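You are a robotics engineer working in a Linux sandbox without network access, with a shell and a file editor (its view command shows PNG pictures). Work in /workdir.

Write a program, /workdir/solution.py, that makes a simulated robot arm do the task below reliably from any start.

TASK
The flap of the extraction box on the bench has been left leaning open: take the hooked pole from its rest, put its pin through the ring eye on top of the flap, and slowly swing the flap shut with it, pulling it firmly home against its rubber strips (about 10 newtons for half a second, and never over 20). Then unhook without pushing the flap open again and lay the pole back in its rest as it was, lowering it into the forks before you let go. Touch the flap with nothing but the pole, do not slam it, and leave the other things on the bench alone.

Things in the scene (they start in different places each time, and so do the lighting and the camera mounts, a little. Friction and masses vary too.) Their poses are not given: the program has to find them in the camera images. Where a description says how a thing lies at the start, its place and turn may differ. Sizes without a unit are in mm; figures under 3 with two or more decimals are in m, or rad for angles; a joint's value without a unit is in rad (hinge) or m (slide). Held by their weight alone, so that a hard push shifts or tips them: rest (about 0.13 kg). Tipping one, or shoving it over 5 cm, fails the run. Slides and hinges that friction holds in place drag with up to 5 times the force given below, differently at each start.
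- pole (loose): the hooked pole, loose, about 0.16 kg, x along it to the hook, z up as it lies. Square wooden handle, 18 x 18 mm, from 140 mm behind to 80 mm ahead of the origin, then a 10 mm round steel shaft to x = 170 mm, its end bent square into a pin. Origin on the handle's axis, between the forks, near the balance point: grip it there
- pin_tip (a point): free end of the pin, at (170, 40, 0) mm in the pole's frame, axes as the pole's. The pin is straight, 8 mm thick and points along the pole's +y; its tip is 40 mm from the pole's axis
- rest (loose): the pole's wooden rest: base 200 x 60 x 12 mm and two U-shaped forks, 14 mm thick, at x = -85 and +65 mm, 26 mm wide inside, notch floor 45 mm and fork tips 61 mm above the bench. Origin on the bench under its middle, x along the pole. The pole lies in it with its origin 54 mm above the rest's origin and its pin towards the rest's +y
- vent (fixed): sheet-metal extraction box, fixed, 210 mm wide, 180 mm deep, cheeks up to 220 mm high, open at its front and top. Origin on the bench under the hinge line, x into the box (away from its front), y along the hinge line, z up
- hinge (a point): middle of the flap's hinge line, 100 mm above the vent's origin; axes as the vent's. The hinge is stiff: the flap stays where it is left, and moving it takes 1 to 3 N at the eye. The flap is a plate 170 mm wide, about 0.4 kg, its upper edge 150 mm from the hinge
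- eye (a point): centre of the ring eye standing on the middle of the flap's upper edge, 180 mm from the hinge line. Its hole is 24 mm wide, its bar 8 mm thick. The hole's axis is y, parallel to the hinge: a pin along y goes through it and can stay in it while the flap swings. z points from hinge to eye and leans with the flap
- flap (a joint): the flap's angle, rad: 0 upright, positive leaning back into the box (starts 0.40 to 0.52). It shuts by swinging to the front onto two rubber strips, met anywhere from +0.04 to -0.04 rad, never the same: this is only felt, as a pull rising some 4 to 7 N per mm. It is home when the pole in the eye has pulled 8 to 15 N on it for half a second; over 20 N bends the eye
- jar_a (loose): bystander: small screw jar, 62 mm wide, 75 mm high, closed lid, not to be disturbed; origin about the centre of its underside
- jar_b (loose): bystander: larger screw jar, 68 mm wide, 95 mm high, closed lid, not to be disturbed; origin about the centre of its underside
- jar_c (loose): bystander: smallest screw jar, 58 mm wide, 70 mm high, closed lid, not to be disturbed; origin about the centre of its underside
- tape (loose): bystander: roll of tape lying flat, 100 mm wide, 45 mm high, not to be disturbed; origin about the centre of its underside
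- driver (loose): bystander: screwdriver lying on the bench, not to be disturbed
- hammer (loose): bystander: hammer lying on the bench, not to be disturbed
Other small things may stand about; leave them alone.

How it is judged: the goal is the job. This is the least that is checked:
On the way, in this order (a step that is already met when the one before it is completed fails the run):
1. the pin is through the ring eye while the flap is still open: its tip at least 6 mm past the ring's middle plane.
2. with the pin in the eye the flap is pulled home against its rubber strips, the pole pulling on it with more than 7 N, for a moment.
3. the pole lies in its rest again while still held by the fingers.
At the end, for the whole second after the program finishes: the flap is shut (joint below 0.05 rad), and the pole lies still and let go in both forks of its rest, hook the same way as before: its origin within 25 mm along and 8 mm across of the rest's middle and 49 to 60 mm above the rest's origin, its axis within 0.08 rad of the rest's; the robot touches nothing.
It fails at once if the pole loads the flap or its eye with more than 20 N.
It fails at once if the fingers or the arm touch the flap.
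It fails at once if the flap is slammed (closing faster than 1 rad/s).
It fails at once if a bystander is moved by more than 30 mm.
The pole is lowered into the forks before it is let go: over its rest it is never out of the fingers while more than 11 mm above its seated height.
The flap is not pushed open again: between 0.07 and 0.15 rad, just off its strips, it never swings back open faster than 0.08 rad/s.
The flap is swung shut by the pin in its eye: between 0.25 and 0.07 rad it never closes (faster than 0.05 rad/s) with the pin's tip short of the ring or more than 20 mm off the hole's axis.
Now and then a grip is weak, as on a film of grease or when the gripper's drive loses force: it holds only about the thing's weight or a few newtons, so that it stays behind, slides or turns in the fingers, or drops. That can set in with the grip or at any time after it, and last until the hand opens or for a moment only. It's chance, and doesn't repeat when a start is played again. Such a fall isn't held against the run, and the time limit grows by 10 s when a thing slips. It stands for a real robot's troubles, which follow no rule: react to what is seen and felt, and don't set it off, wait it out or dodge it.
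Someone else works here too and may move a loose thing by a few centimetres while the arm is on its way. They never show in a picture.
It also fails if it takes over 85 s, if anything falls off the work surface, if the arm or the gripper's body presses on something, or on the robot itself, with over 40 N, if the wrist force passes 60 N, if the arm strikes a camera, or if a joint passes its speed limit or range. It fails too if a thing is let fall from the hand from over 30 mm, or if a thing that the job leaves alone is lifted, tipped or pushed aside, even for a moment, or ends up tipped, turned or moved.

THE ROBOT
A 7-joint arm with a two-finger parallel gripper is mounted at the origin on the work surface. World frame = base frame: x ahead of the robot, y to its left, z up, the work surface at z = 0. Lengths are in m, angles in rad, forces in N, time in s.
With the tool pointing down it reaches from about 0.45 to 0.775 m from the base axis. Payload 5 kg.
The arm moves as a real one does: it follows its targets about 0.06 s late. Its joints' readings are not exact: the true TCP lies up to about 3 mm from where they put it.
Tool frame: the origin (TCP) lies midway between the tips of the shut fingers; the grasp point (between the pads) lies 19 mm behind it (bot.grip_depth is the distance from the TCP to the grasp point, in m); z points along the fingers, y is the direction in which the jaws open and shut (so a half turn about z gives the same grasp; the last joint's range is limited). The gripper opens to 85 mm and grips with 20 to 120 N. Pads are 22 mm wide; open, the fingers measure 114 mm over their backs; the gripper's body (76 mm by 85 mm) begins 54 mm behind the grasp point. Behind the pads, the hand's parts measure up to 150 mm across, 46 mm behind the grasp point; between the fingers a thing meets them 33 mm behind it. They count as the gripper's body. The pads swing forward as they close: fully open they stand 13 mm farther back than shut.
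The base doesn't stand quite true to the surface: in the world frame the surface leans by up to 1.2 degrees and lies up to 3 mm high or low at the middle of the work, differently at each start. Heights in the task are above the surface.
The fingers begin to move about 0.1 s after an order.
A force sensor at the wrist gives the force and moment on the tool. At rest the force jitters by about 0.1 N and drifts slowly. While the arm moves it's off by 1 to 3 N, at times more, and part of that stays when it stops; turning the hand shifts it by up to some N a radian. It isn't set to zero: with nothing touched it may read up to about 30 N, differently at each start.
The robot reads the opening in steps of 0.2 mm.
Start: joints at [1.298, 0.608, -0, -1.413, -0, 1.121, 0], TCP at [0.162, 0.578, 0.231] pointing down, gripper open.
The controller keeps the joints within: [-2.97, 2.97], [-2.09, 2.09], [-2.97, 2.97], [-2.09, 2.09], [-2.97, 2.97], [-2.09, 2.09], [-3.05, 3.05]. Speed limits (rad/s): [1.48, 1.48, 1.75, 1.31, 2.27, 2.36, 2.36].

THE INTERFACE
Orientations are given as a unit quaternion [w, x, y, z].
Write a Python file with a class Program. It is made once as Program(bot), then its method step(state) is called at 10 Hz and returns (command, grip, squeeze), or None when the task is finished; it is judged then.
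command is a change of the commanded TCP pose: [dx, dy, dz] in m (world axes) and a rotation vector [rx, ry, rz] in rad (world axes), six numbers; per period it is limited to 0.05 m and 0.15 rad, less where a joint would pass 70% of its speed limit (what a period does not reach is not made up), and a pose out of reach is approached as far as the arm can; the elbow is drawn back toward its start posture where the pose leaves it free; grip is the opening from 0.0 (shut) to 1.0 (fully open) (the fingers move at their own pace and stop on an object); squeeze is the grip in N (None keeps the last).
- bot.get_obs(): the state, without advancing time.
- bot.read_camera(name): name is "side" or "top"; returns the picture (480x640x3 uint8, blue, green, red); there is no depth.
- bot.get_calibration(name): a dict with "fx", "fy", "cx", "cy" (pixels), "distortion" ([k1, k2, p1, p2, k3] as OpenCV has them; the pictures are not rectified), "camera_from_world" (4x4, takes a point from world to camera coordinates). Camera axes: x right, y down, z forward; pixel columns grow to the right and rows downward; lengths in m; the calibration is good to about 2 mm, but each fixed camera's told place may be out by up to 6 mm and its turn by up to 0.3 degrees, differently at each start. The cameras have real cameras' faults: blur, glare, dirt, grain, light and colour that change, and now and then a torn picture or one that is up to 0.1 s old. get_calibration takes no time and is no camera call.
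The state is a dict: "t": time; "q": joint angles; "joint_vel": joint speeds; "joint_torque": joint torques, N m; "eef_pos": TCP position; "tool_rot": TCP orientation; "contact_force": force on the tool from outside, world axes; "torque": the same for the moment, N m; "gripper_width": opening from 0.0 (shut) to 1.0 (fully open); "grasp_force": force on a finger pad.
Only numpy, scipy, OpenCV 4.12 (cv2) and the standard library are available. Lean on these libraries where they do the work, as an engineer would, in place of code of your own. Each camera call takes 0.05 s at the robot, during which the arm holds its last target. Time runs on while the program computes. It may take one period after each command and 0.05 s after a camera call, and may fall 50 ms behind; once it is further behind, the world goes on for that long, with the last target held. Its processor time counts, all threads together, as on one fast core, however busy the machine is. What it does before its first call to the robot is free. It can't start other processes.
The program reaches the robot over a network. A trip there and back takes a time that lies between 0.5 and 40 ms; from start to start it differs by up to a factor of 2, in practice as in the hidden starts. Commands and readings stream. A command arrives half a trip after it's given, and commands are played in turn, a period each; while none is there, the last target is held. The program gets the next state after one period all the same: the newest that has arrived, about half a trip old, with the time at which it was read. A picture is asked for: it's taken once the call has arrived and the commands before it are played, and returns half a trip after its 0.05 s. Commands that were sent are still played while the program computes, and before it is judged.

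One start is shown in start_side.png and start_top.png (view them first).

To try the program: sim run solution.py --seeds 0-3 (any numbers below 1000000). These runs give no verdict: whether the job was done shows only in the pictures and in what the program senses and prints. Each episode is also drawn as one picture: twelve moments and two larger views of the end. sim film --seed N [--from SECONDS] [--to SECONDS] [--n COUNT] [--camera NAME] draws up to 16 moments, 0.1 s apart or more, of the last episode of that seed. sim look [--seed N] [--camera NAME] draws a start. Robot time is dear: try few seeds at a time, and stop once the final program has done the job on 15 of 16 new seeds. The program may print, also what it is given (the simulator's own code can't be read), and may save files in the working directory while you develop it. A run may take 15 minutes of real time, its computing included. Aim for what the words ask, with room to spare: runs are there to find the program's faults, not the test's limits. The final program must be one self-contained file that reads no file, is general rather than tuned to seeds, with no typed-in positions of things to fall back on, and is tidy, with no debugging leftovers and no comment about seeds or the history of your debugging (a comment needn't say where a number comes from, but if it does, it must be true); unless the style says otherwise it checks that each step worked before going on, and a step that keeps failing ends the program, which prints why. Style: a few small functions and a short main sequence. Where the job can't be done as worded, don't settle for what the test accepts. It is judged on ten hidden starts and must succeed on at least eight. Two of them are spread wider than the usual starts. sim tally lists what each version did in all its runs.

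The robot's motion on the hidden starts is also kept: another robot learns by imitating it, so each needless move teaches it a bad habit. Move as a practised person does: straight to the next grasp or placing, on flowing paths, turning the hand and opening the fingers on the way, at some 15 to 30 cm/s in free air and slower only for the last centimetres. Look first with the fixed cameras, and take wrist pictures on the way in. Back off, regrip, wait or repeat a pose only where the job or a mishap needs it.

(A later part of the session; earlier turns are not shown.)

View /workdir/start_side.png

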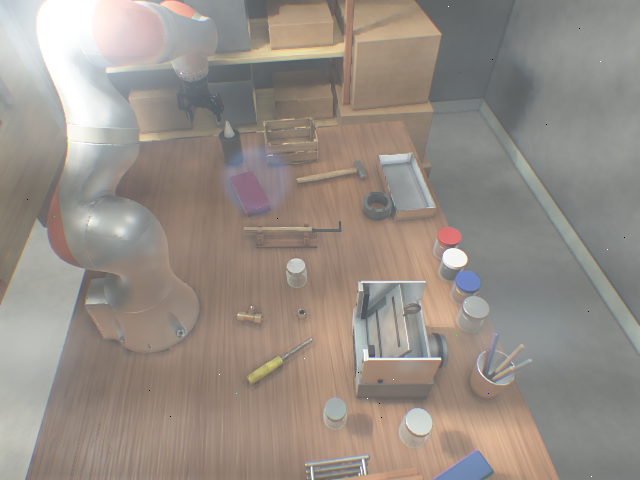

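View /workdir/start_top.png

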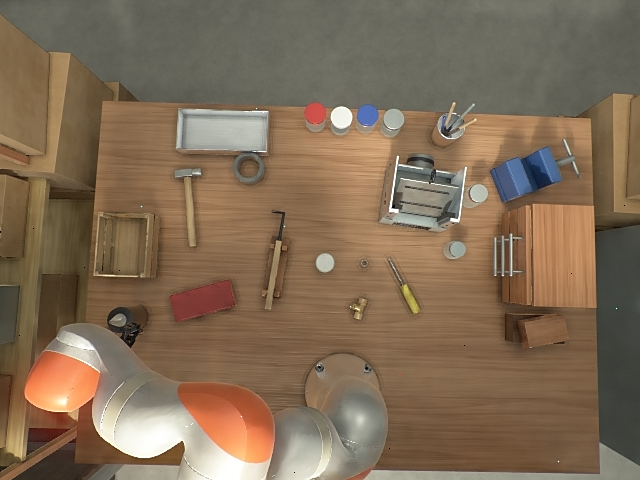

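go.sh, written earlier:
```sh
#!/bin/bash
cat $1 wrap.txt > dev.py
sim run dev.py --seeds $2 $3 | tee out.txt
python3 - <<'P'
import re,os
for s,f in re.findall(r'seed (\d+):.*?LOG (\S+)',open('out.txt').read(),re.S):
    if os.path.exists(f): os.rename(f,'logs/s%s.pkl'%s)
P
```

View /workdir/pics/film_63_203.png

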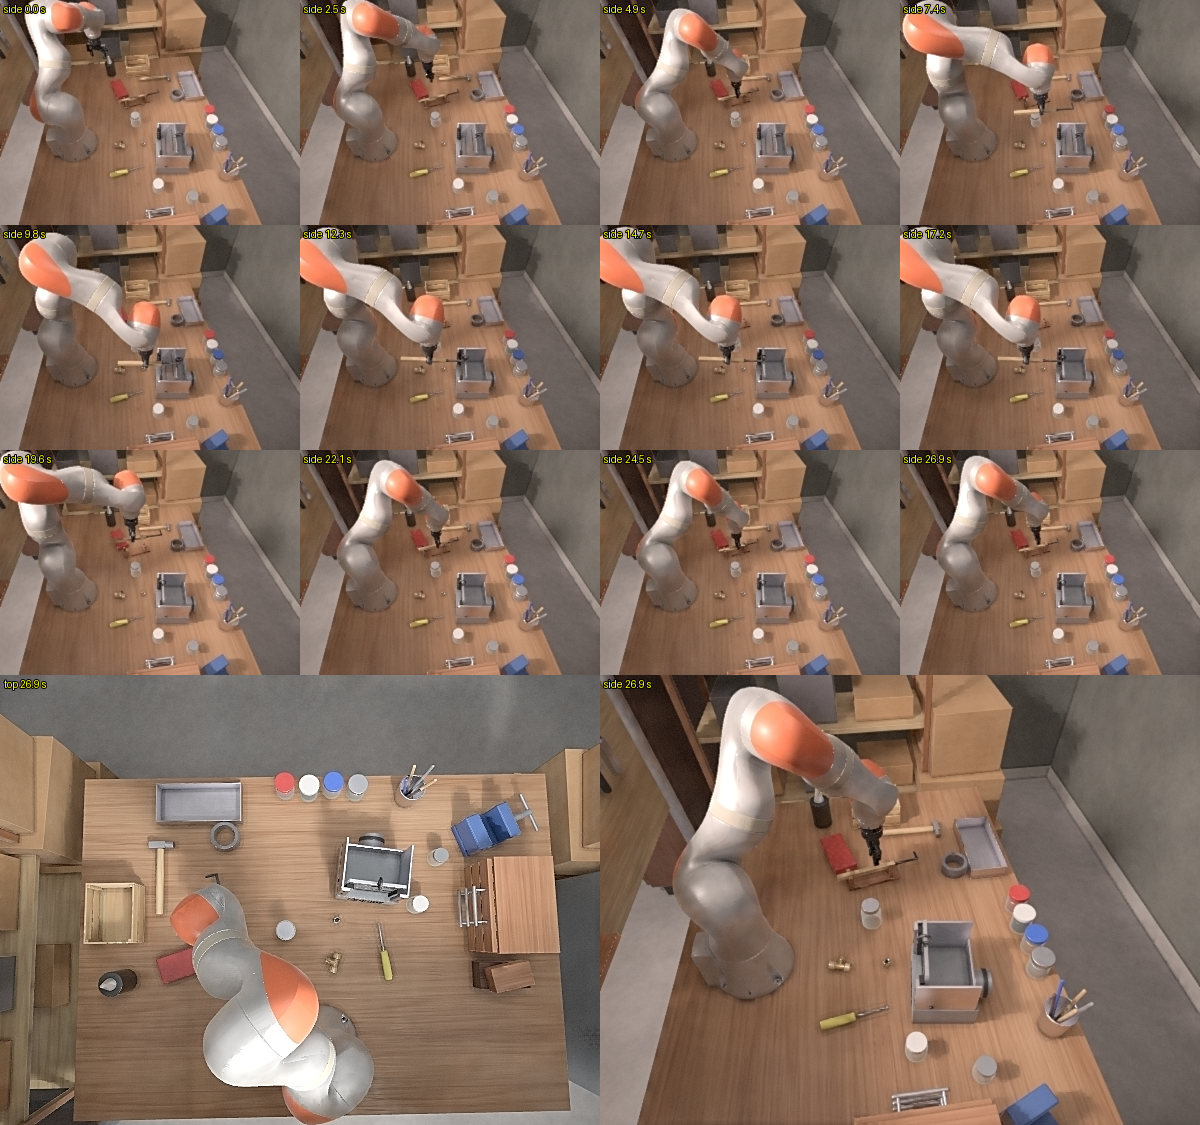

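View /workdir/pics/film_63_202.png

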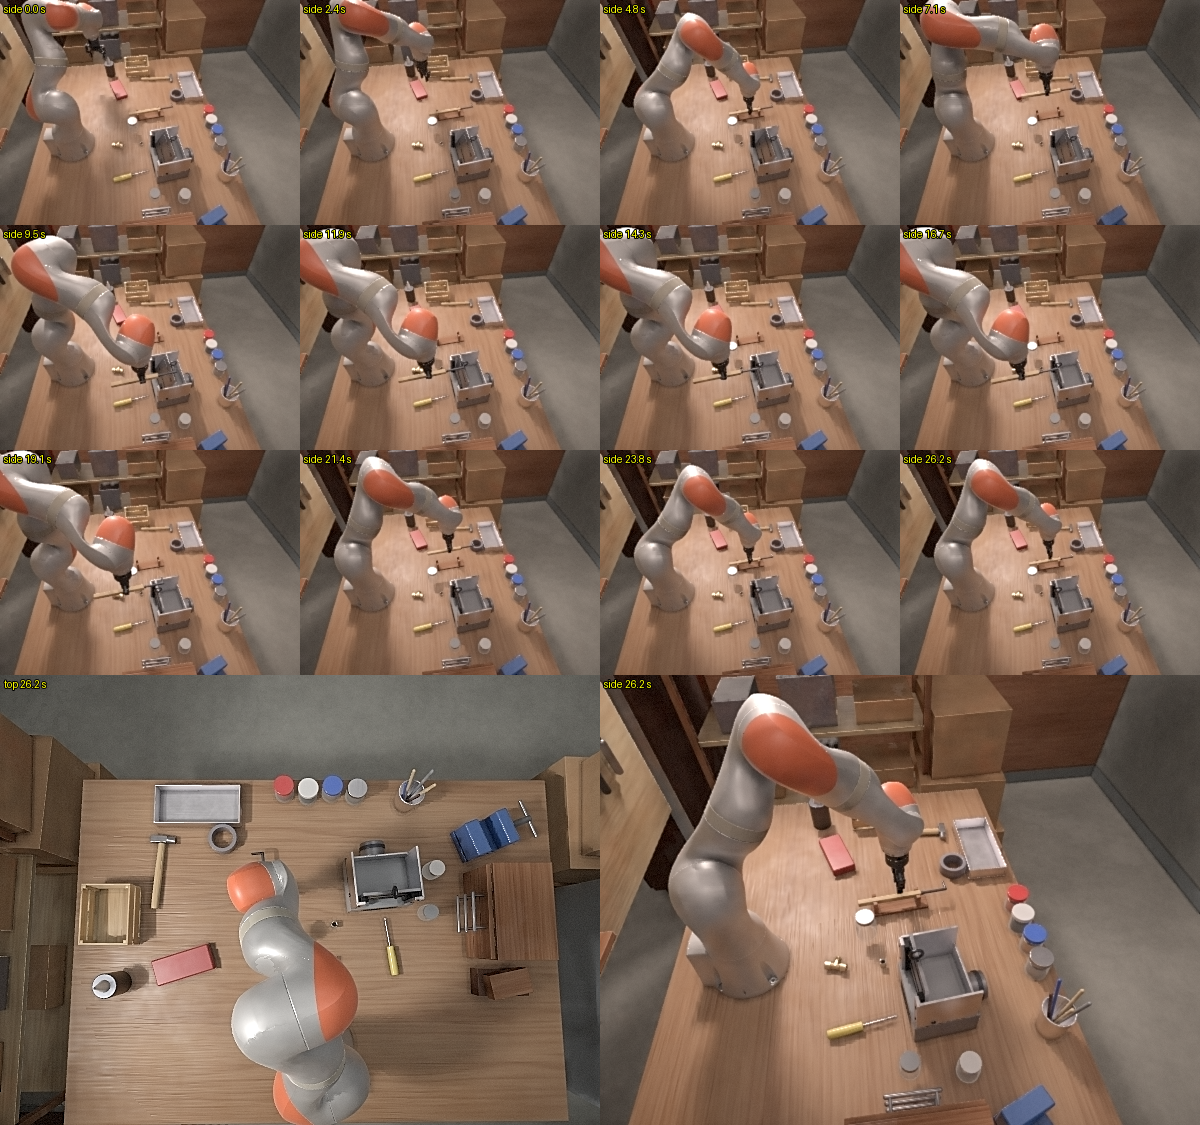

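```bash
cd /workdir && sim run solution.py --seeds 204-209
```

```text
seed 204: ran (25.97 s, 0.89 s of it while the program computed)
  peaks (forces smoothed over 0.04 s; joint_speed as a share of its limit): {'wrist_N': 11.55, 'joint_speed': 0.33}
  printed:
    done: flap pulled home with 10.4 N, pole back in its rest
seed 205: ran (25.32 s, 0.95 s of it while the program computed)
  peaks (forces smoothed over 0.04 s; joint_speed as a share of its limit): {'wrist_N': 12.43, 'joint_speed': 0.32}
  printed:
    done: flap pulled home with 10.4 N, pole back in its rest
seed 206: ran (23.69 s, 1.0 s of it while the program computed)
  peaks (forces smoothed over 0.04 s; joint_speed as a share of its limit): {'wrist_N': 13.72, 'joint_speed': 0.38}
  printed:
    done: flap pulled home with 10.7 N, pole back in its rest
seed 207: ran (14.12 s, 0.76 s of it while the program computed)
  peaks (forces smoothed over 0.04 s; joint_speed as a share of its limit): {'wrist_N': 9.52, 'joint_speed': 0.34}
  printed:
    stopped: the pole cannot be seen in the fingers
seed 208: ran (23.93 s, 0.78 s of it while the program computed)
  peaks (forces smoothed over 0.04 s; joint_speed as a share of its limit): {'wrist_N': 13.36, 'joint_speed': 0.35}
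  printed:
    done: flap pulled home with 10.2 N, pole back in its rest
seed 209: ran (24.69 s, 1.14 s of it while the program computed)
  peaks (forces smoothed over 0.04 s; joint_speed as a share of its limit): {'wrist_N': 18.51, 'joint_speed': 0.32}
  printed:
    done: flap pulled home with 10.5 N, pole back in its rest
seed 204 drawn, picture: /workdir/pics/film_69_204.png
seed 205 drawn, picture: /workdir/pics/film_69_205.png
seed 206 drawn, picture: /workdir/pics/film_69_206.png
seed 207 drawn, picture: /workdir/pics/film_69_207.png
seed 208 drawn, picture: /workdir/pics/film_69_208.png
seed 209 drawn, picture: /workdir/pics/film_69_209.png
6 run
```

View /workdir/pics/film_69_207.png

```bash
cd /workdir && sim film --seed 207 --from 10.5 --to 14.1 --n 12 --camera side; cat wrap.txt t5.py vw.py pl.py; grep -n DBG dbg.py
```

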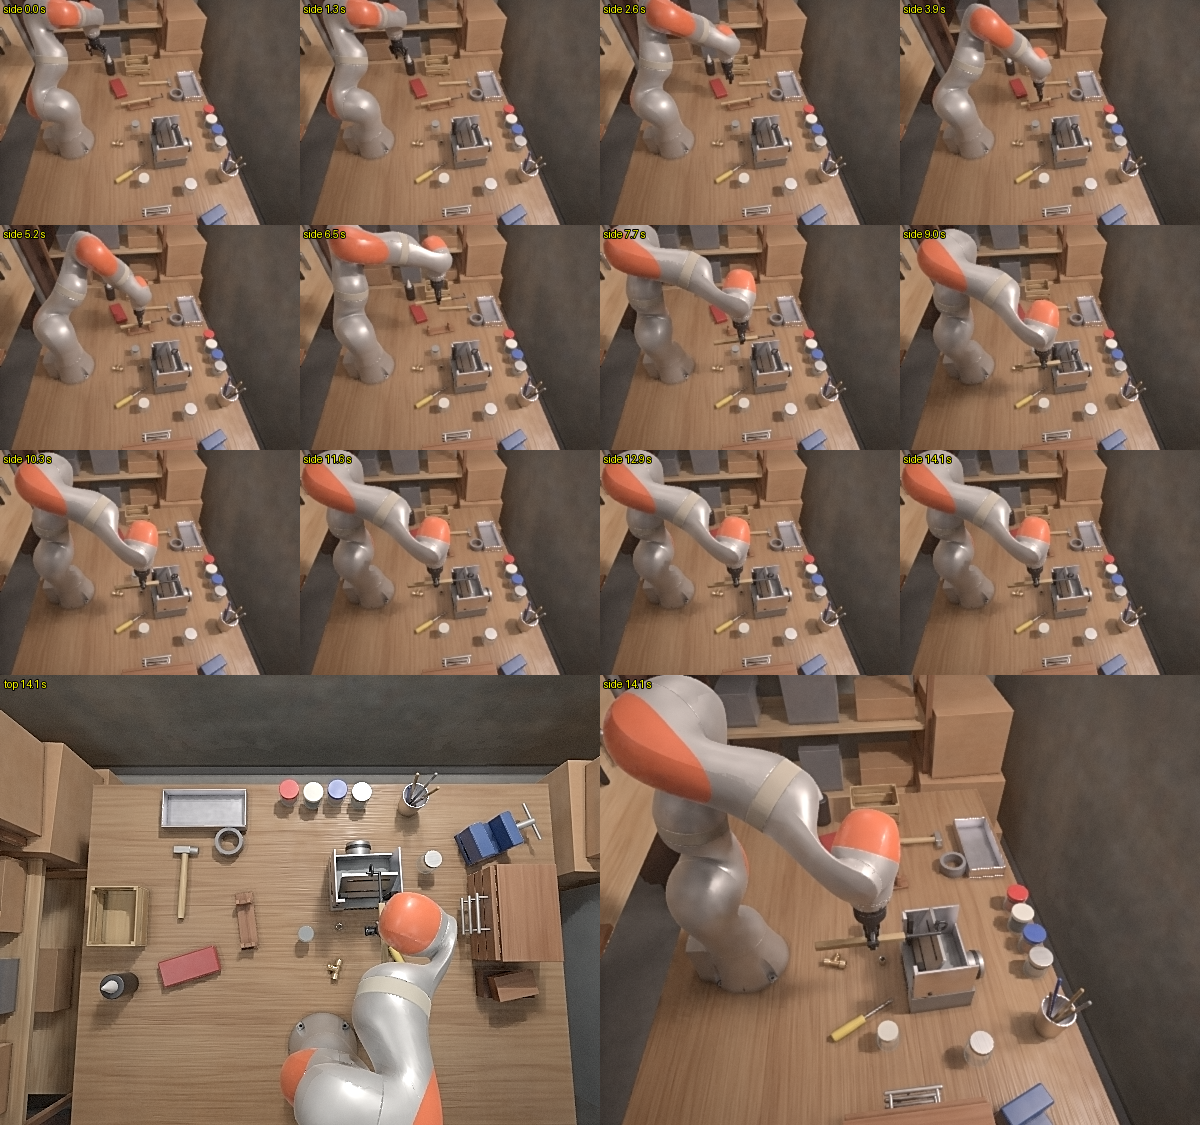

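```text
picture: /workdir/pics/part_2_207.png

import pickle as _pk, time as _tm, os as _os
_P=Program
class _Bot:
    def __init__(s,b,L): s.b=b;s.L=L;s.grip_depth=b.grip_depth
    def get_obs(s): return s.b.get_obs()
    def get_calibration(s,n):
        s.L['cal'][n]=s.b.get_calibration(n);return s.L['cal'][n]
    def read_camera(s,n):
        im=s.b.read_camera(n);s.L['pics'].append((len(s.L['steps']),n,im));return im
class Program:
    def __init__(s,bot):
        s.L={'cal':{},'pics':[],'steps':[]};s.p=_P(_Bot(bot,s.L));s.name='/workdir/logs/%s.pkl'%_os.urandom(3).hex();print('LOG',s.name);s.f=open(s.name,'wb');s.np=0
    def step(s,st):
        r=s.p.step(st);s.L['steps'].append(0)
        _pk.dump((st,r,s.L['pics'][s.np:],s.L['cal'] if len(s.L['steps'])==1 else None),s.f);s.f.flush();s.np=len(s.L['pics'])
        return r
from rp import *
import builtins,glob
print=builtins.print
SH=[]
so.__dict__['print']=lambda *a:SH.append(a[0].split()[2]) if a[0].startswith('   fit') else None
for s in sys.argv[1:]:
  R=log(s);b=Bot();b.cal=R[0][3];o='';held=False
  for i,(st,r,P,_) in enumerate(R):
    if st['grasp_force']<5: held=False
    if not P: continue
    b.P={n:im for _,n,im in P};b.get_obs=lambda:st;SH.clear()
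    if i==0: arm=Arm(b);J=Job(arm);J.survey();r0=J.scene.x[REST].copy();o='/'.join(SH);continue
    arm.sense(st)
    if 'side' not in b.P: continue
    if len(b.P)==1: o+=' G%d'%J.looks_slipped()
    elif st['grasp_force']<5: ok=J.refind_pole(arm.look());o+=' L%s%s'%('/'.join(SH),((J.scene.x[LYING][:3]-r0)*1e3).round().astype(int))
    elif not held: J.note_grip();held=True;o+=' g'+'/'.join(SH)
    else:
        V=arm.look();J.track_pole(V);o+=' T%s%s'%('/'.join(SH),(J.scene.x[HELD][[0,1,2,4]]*1e3).round().astype(int))
  print(s,' '.join(o.replace('0.','.').split()))
from com import *
import sys
from scipy.spatial.transform import Rotation as Ro
L=[]
for a in sys.argv[1:]:
    s,t0,t1=a.split(':');R=log(s);cal=R[0][3]
    for st,r,P,_ in R:
        if float(t0)<=st['t']<=float(t1):
            for _,n,im in P:
                c=st['eef_pos']+Ro.from_quat(st['tool_rot'],scalar_first=True).apply([.05,0,-.02])
                z=zoom(im,proj(cal[n],c)[0],80,3);cv2.putText(z,'%s %.1f'%(s,st['t']),(5,20),0,.7,(0,255,0),2);L.append(z)
cv2.imwrite('a.png',tile(L,4))
from com import *
import sys
np.set_printoptions(precision=1,suppress=True,linewidth=200,floatmode='fixed')
R=log(sys.argv[1]);t0,t1=map(float,sys.argv[2:4]);f0=R[0][0]['contact_force'];m0=R[0][0]['torque'];c=R[0][0]['eef_pos'].copy()
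for st,r,p,_ in R:
    if t0<=st['t']<=t1: print('%.2f'%st['t'],st['eef_pos']*1e3,'lag',(c-st['eef_pos'])*1e3,'F',st['contact_force']-f0,'M',((st['torque']-m0)*100).round().astype(int),'w%.1f g%.0f'%(st['gripper_width']*85,st['grasp_force']),'PIC' if p else '')
    if r is not None:c+=r[0][:3]
322:        print("   rest %s %.2f spread" % (view.name, match.max()), np.abs(crest - best).max(0))  #DBG
328:        print("     moved", np.round([*shift[:2], turn], 4))  #DBG
422:        print("   fit %s %.2f n=%d" % (model.__name__, weight.mean(), len(J)))  #DBG
486:        self.t = state["t"]  #DBG
660:        print("   t %.1f held" % arm.t, self.scene.x[HELD].round(4), "pad %.0f" % arm.pad_force)  #DBG
705:        print("   found", self.scene.x[LYING].round(3))  #DBG
744:            print("   pole moved", moved.round(4))  #DBG
846:            print("   correction", (beside - arm.target)[:3, 3].round(4), self.angle.round(3))  #DBG
903:        print("   drag %.1f" % drag)  #DBG
915:        print("   home at %.3f pull %.1f t %.1f" % (self.angle + PIN_PLAY / EYE_R, pull, arm.t))  #DBG
1039:        print("   seated at %.4f load %.1f" % ((self.arm.target - self.seat_pose()[0])[2, 3], self.arm.load()))  #DBG
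1053:        print("   end", np.round([along, across, up, x[LYING][2] - x[REST][2], x[FLAP][0]], 4))  #DBG
```

```bash
cd /workdir && ./go.sh dbg.py 207; python3 vw.py 207:8:15; cat rp.py
```

View /workdir/a.png

```text
seed 207: ran (13.61 s, 0.82 s of it while the program computed)
  peaks (forces smoothed over 0.04 s; joint_speed as a share of its limit): {'wrist_N': 8.5, 'joint_speed': 0.34}
  printed:
    LOG /workdir/logs/b1739d.pkl
       fit vent_model 0.87 n=180
       fit lying_model 0.84 n=102
       fit lying_model 0.74 n=65
       fit lying_model 0.74 n=65
       fit lying_model 0.75 n=65
       fit lying_model 0.75 n=65
       pole moved [0.     0.0003 0.0004]
       fit held_model 0.69 n=43
       fit held_model 0.41 n=48
       fit held_model 0.42 n=48
       fit held_model 0.35 n=16
       t 8.8 held [ 0.001   0.0006  0.0015 -0.     -0.0007 -0.0036] pad 78
       fit vent_model 0.85 n=163
       correction [-0.0004  0.0008 -0.0016] 0.479
       fit held_model 0.26 n=47
       fit held_model 0.34 n=48
       fit held_model 0.36 n=15
       t 11.1 held [ 0.001   0.0006  0.0015 -0.     -0.0005 -0.0035] pad 78
       fit held_model 0.22 n=47
       fit held_model 0.32 n=47
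       fit held_model 0.15 n=14
       t 11.4 held [ 0.001   0.0006  0.0015 -0.     -0.0005 -0.0035] pad 78
       fit held_model 0.21 n=48
       fit held_model 0.39 n=48
       fit held_model 0.20 n=17
       t 11.7 held [ 0.001   0.0006  0.0015 -0.     -0.0005 -0.0035] pad 78
       fit held_model 0.26 n=47
       fit held_model 0.34 n=47
       fit held_model 0.37 n=12
       t 12.0 held [ 0.001   0.0006  0.0015 -0.     -0.0005 -0.0035] pad 78
    stopped: the pole cannot be seen in the fingers
seed 207 drawn, picture: /workdir/pics/film_70_207.png
1 run
import os;os.environ['OPENBLAS_NUM_THREADS']='1'
import solution as so,sys,time
from solution import *
from com import *
np.set_printoptions(precision=1,suppress=True,linewidth=200,floatmode='fixed')
so.__dict__['print']=lambda *a:None
class Bot:
    def get_calibration(s,n): return s.cal[n]
    def read_camera(s,n): return s.P[n]
def dr(v,x,bars,im):
    uv=v.project(x,bars[:,:3]);c=(uv.min(0)+uv.max(0))/2;z=zoom(im,c,70,3)
    for p in (uv-c+70)*3: cv2.circle(z,tuple(np.rint(p).astype(int)),1,(0,0,255),-1)
    return z
if __name__=='__main__':
 L=[]
 for s in sys.argv[1:]:
  R=log(s);b=Bot();b.cal=R[0][3];arm=Arm(b);J=Job(arm);S=J.scene;print('seed',s);held=False
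  for i,(st,r,P,_) in enumerate(R):
    if st['grasp_force']<5: held=False
    if not P: continue
    b.P={n:im for _,n,im in P};arm.sense(st);t=time.time();o=''
    if i==0:
        J.survey();S.derive(REST,lambda x:x[LYING][:3],[1e-4]*3);PA=[RestPatch(v,S.x) for v in arm.look()];r0=S.x[REST].copy();o='survey %.2f'%S.share
    elif len(P)==1: o='glance %s'%J.looks_slipped()
    elif st['grasp_force']<5: o='lying %s %.2f %s'%(J.find_pole(arm.look(),S.x[LYING]),S.share,(S.x[LYING][:3]-r0)*1e3)
    elif not held: J.note_grip();held=True;o='grip %.2f %s'%(S.share,S.x[HELD]*1e3)
    else:
        V=arm.look();ok=J.track_pole(V);o='track %s %.2f %s'%(ok,S.share,S.x[HELD]*1e3);t1=time.time()-t
        L.append(dr(V[1],S.x,J.held_model(S.x),b.P['side']))
        k=0 if st['eef_pos'][2]>.2 else 1
        x=S.x.copy();x[REST]=r0
        p,c=PA[k].find(V[k],x,.05,np.arange(-.3,.31,.02));o+=' %.2fs rest%d %.2f %s'%(t1,k,c,(p-r0)*1e3)
        x[REST]+=[0,.1*(1 if k else -1)*(1 if k else -1),0];o+=' false %.2f'%PA[k].find(V[k],x,.05,np.arange(-.3,.31,.02))[1]
    print('  %.1f %s (%.2fs)'%(st['t'],o,time.time()-t))
 cv2.imwrite('a.png',tile(L[:20],5))
```

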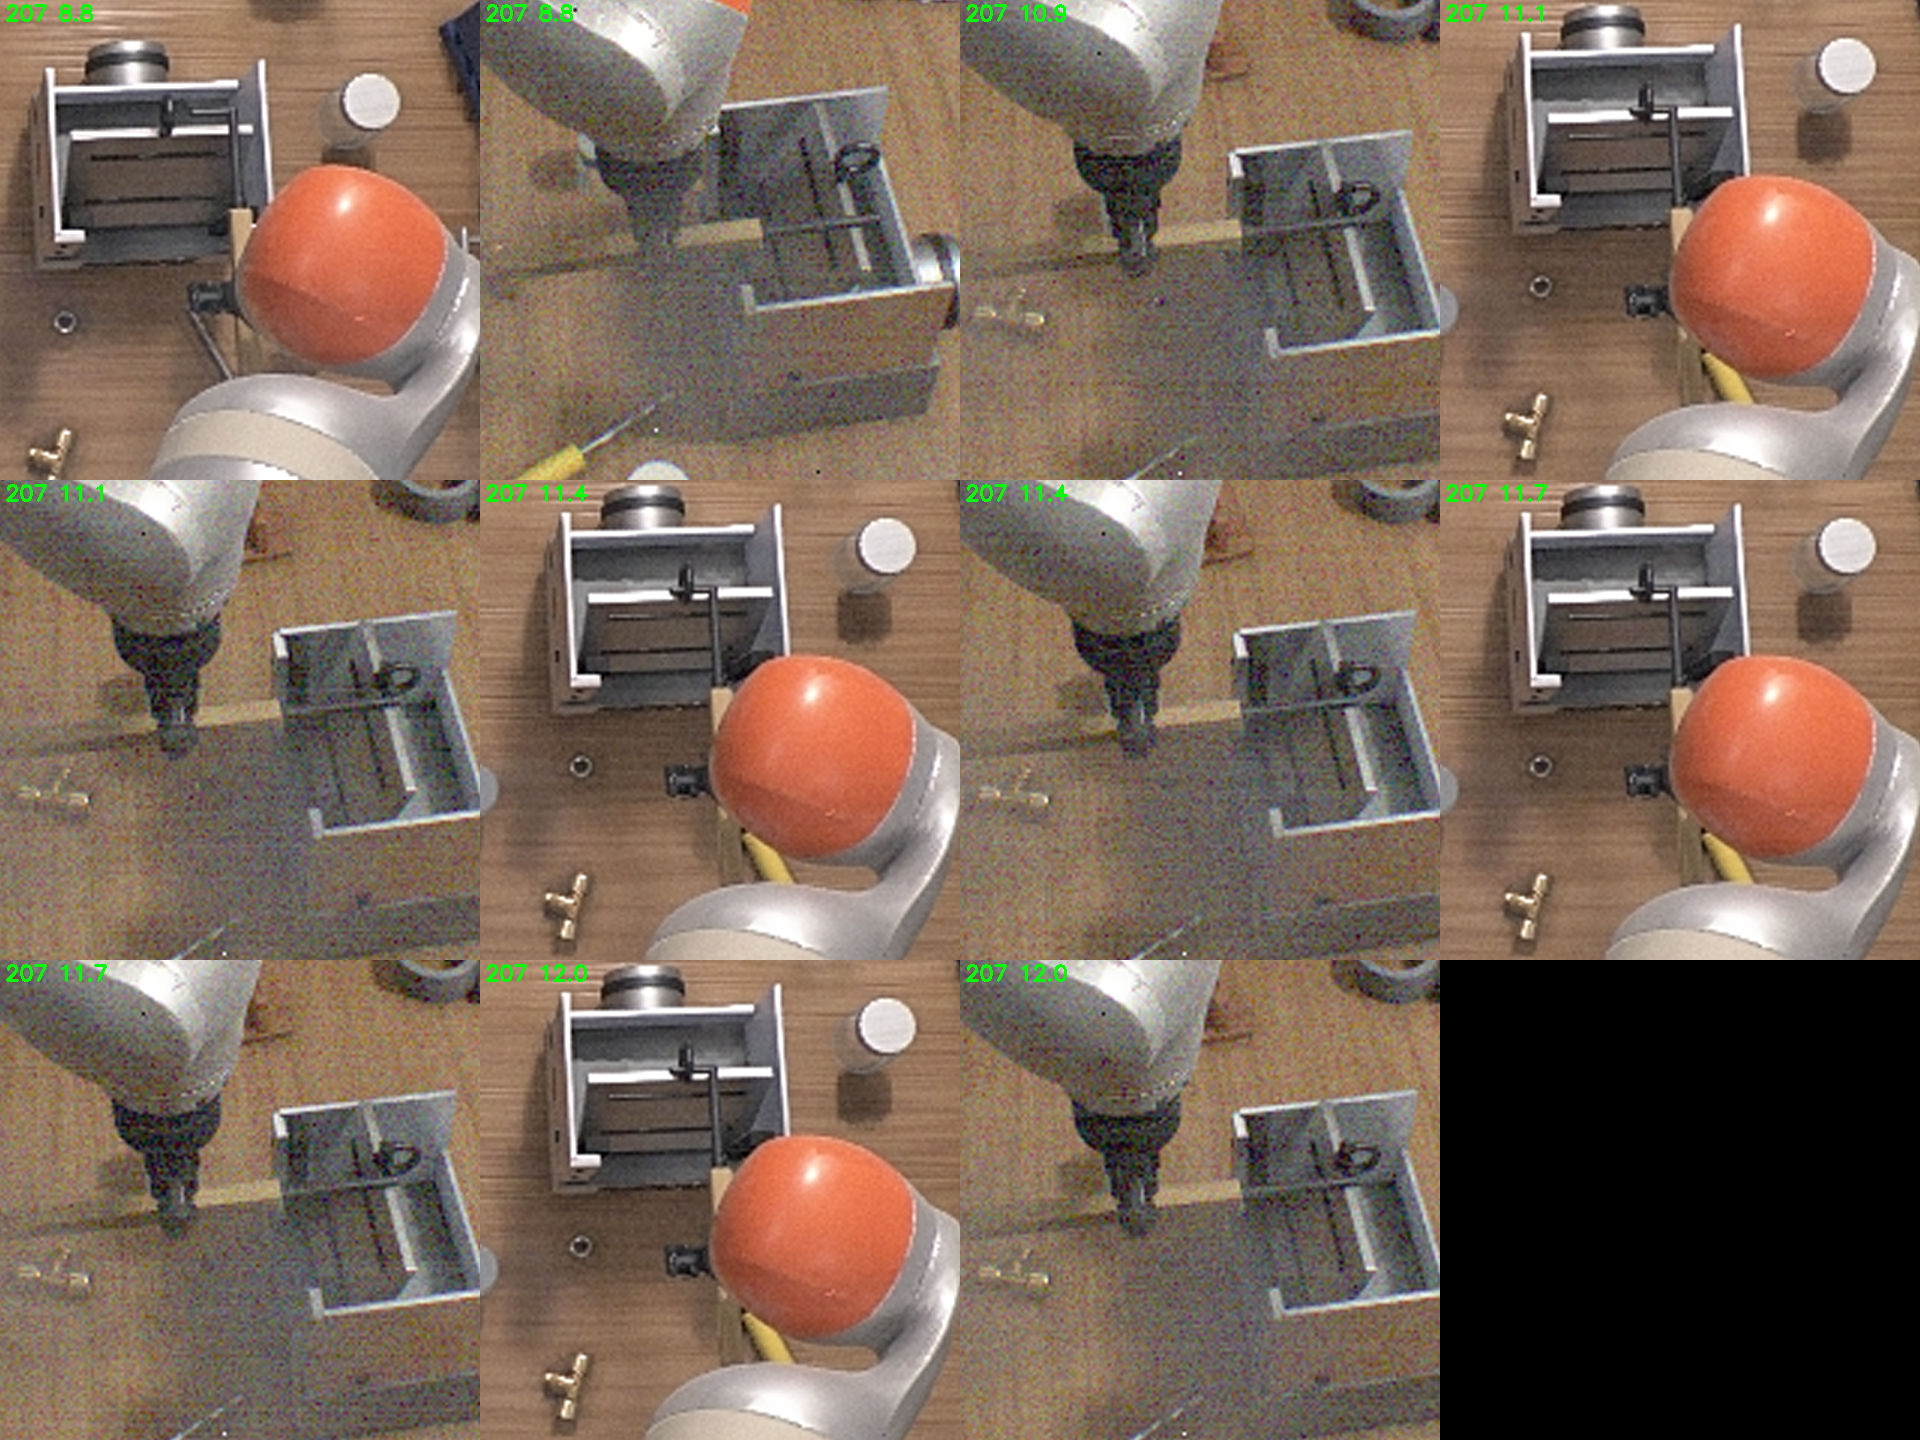

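```bash
cd /workdir && ls logs | tr '\n' ' '; cat > t8.py <<'P'
from rp import *
import builtins,glob
print=builtins.print
for s in sys.argv[1:]:
 try:
  R=log(s);b=Bot();b.cal=R[0][3];o='';held=False
  for i,(st,r,P,_) in enumerate(R):
    if st['grasp_force']<5: held=False
    if not P: continue
    b.P={n:im for _,n,im in P};b.get_obs=lambda:st
    if i==0: arm=Arm(b);J=Job(arm);J.survey();continue
    arm.sense(st)
    if 'side' not in b.P: continue
    if len(b.P)==1:
        x,tool,view=J.scene.x,arm.tool,arm.look(['side'])[0]
        slide, sink, pitch = slip_of(x[HELD])
        _, still = score_in_hand(view, x, tool, slide + np.arange(-0.009, 0.01, 0.003),sink + np.arange(-0.012, 0.013, 0.003), pitch + np.arange(-0.075, 0.08, 0.025))
        h,sc=search_hand(view,x,tool)
        o+=' G(%.2f %.2f%s)'%(still.max(),sc,' !%s'%(slip_of(h)*1e3).round() if sc>still.max()+.08 else '')
    elif st['grasp_force']<5: ok=J.refind_pole(arm.look())
    elif not held: J.note_grip();held=True
    else:
        V=arm.look();ok=J.track_pole(V);o+=' T%s%.2f'%('' if ok else 'X',J.scene.share)
  print(s,'grain %.2f'%view.grain,' '.join(o.replace('0.','.').split()))
 except Exception as e: print(s,'ERR',repr(e))
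P
nproc; ls logs | grep '^s' | sed 's/^s//;s/.pkl//' | xargs -P 4 -n 4 python3 t8.py | sort -n
```

```text
s0.pkl s1.pkl s10.pkl s101.pkl s102.pkl s103.pkl s104.pkl s105.pkl s106.pkl s107.pkl s108.pkl s109.pkl s11.pkl s12.pkl s13.pkl s14.pkl s15.pkl s16.pkl s17.pkl s18.pkl s19.pkl s20.pkl s207.pkl s21.pkl s22.pkl s23.pkl s4.pkl s5.pkl s6.pkl s7.pkl s8.pkl s9.pkl 4
0 ERR TypeError("Job.track_pole() missing 1 required positional argument: 'suspect'")
1 ERR TypeError("Job.track_pole() missing 1 required positional argument: 'suspect'")
4 ERR TypeError("Job.track_pole() missing 1 required positional argument: 'suspect'")
5 ERR TypeError("Job.track_pole() missing 1 required positional argument: 'suspect'")
6 ERR TypeError("Job.track_pole() missing 1 required positional argument: 'suspect'")
7 ERR TypeError("Job.track_pole() missing 1 required positional argument: 'suspect'")
8 ERR TypeError("Job.track_pole() missing 1 required positional argument: 'suspect'")
9 ERR TypeError("Job.track_pole() missing 1 required positional argument: 'suspect'")
10 ERR TypeError("Job.track_pole() missing 1 required positional argument: 'suspect'")
11 ERR TypeError("Job.track_pole() missing 1 required positional argument: 'suspect'")
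12 ERR TypeError("Job.track_pole() missing 1 required positional argument: 'suspect'")
13 ERR TypeError("Job.track_pole() missing 1 required positional argument: 'suspect'")
14 ERR TypeError("Job.track_pole() missing 1 required positional argument: 'suspect'")
15 ERR TypeError("Job.track_pole() missing 1 required positional argument: 'suspect'")
16 ERR TypeError("Job.track_pole() missing 1 required positional argument: 'suspect'")
17 ERR TypeError("Job.track_pole() missing 1 required positional argument: 'suspect'")
18 ERR TypeError("Job.track_pole() missing 1 required positional argument: 'suspect'")
19 ERR TypeError("Job.track_pole() missing 1 required positional argument: 'suspect'")
20 ERR TypeError("Job.track_pole() missing 1 required positional argument: 'suspect'")
21 ERR TypeError("Job.track_pole() missing 1 required positional argument: 'suspect'")
22 ERR TypeError("Job.track_pole() missing 1 required positional argument: 'suspect'")
23 ERR TypeError("Job.track_pole() missing 1 required positional argument: 'suspect'")
101 ERR TypeError("Job.track_pole() missing 1 required positional argument: 'suspect'")
102 ERR TypeError("Job.track_pole() missing 1 required positional argument: 'suspect'")
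103 ERR TypeError("Job.track_pole() missing 1 required positional argument: 'suspect'")
104 ERR TypeError("Job.track_pole() missing 1 required positional argument: 'suspect'")
105 ERR TypeError("Job.track_pole() missing 1 required positional argument: 'suspect'")
106 ERR TypeError("Job.track_pole() missing 1 required positional argument: 'suspect'")
107 ERR TypeError("Job.track_pole() missing 1 required positional argument: 'suspect'")
108 ERR TypeError("Job.track_pole() missing 1 required positional argument: 'suspect'")
109 ERR TypeError("Job.track_pole() missing 1 required positional argument: 'suspect'")
207 ERR TypeError("Job.track_pole() missing 1 required positional argument: 'suspect'")
```

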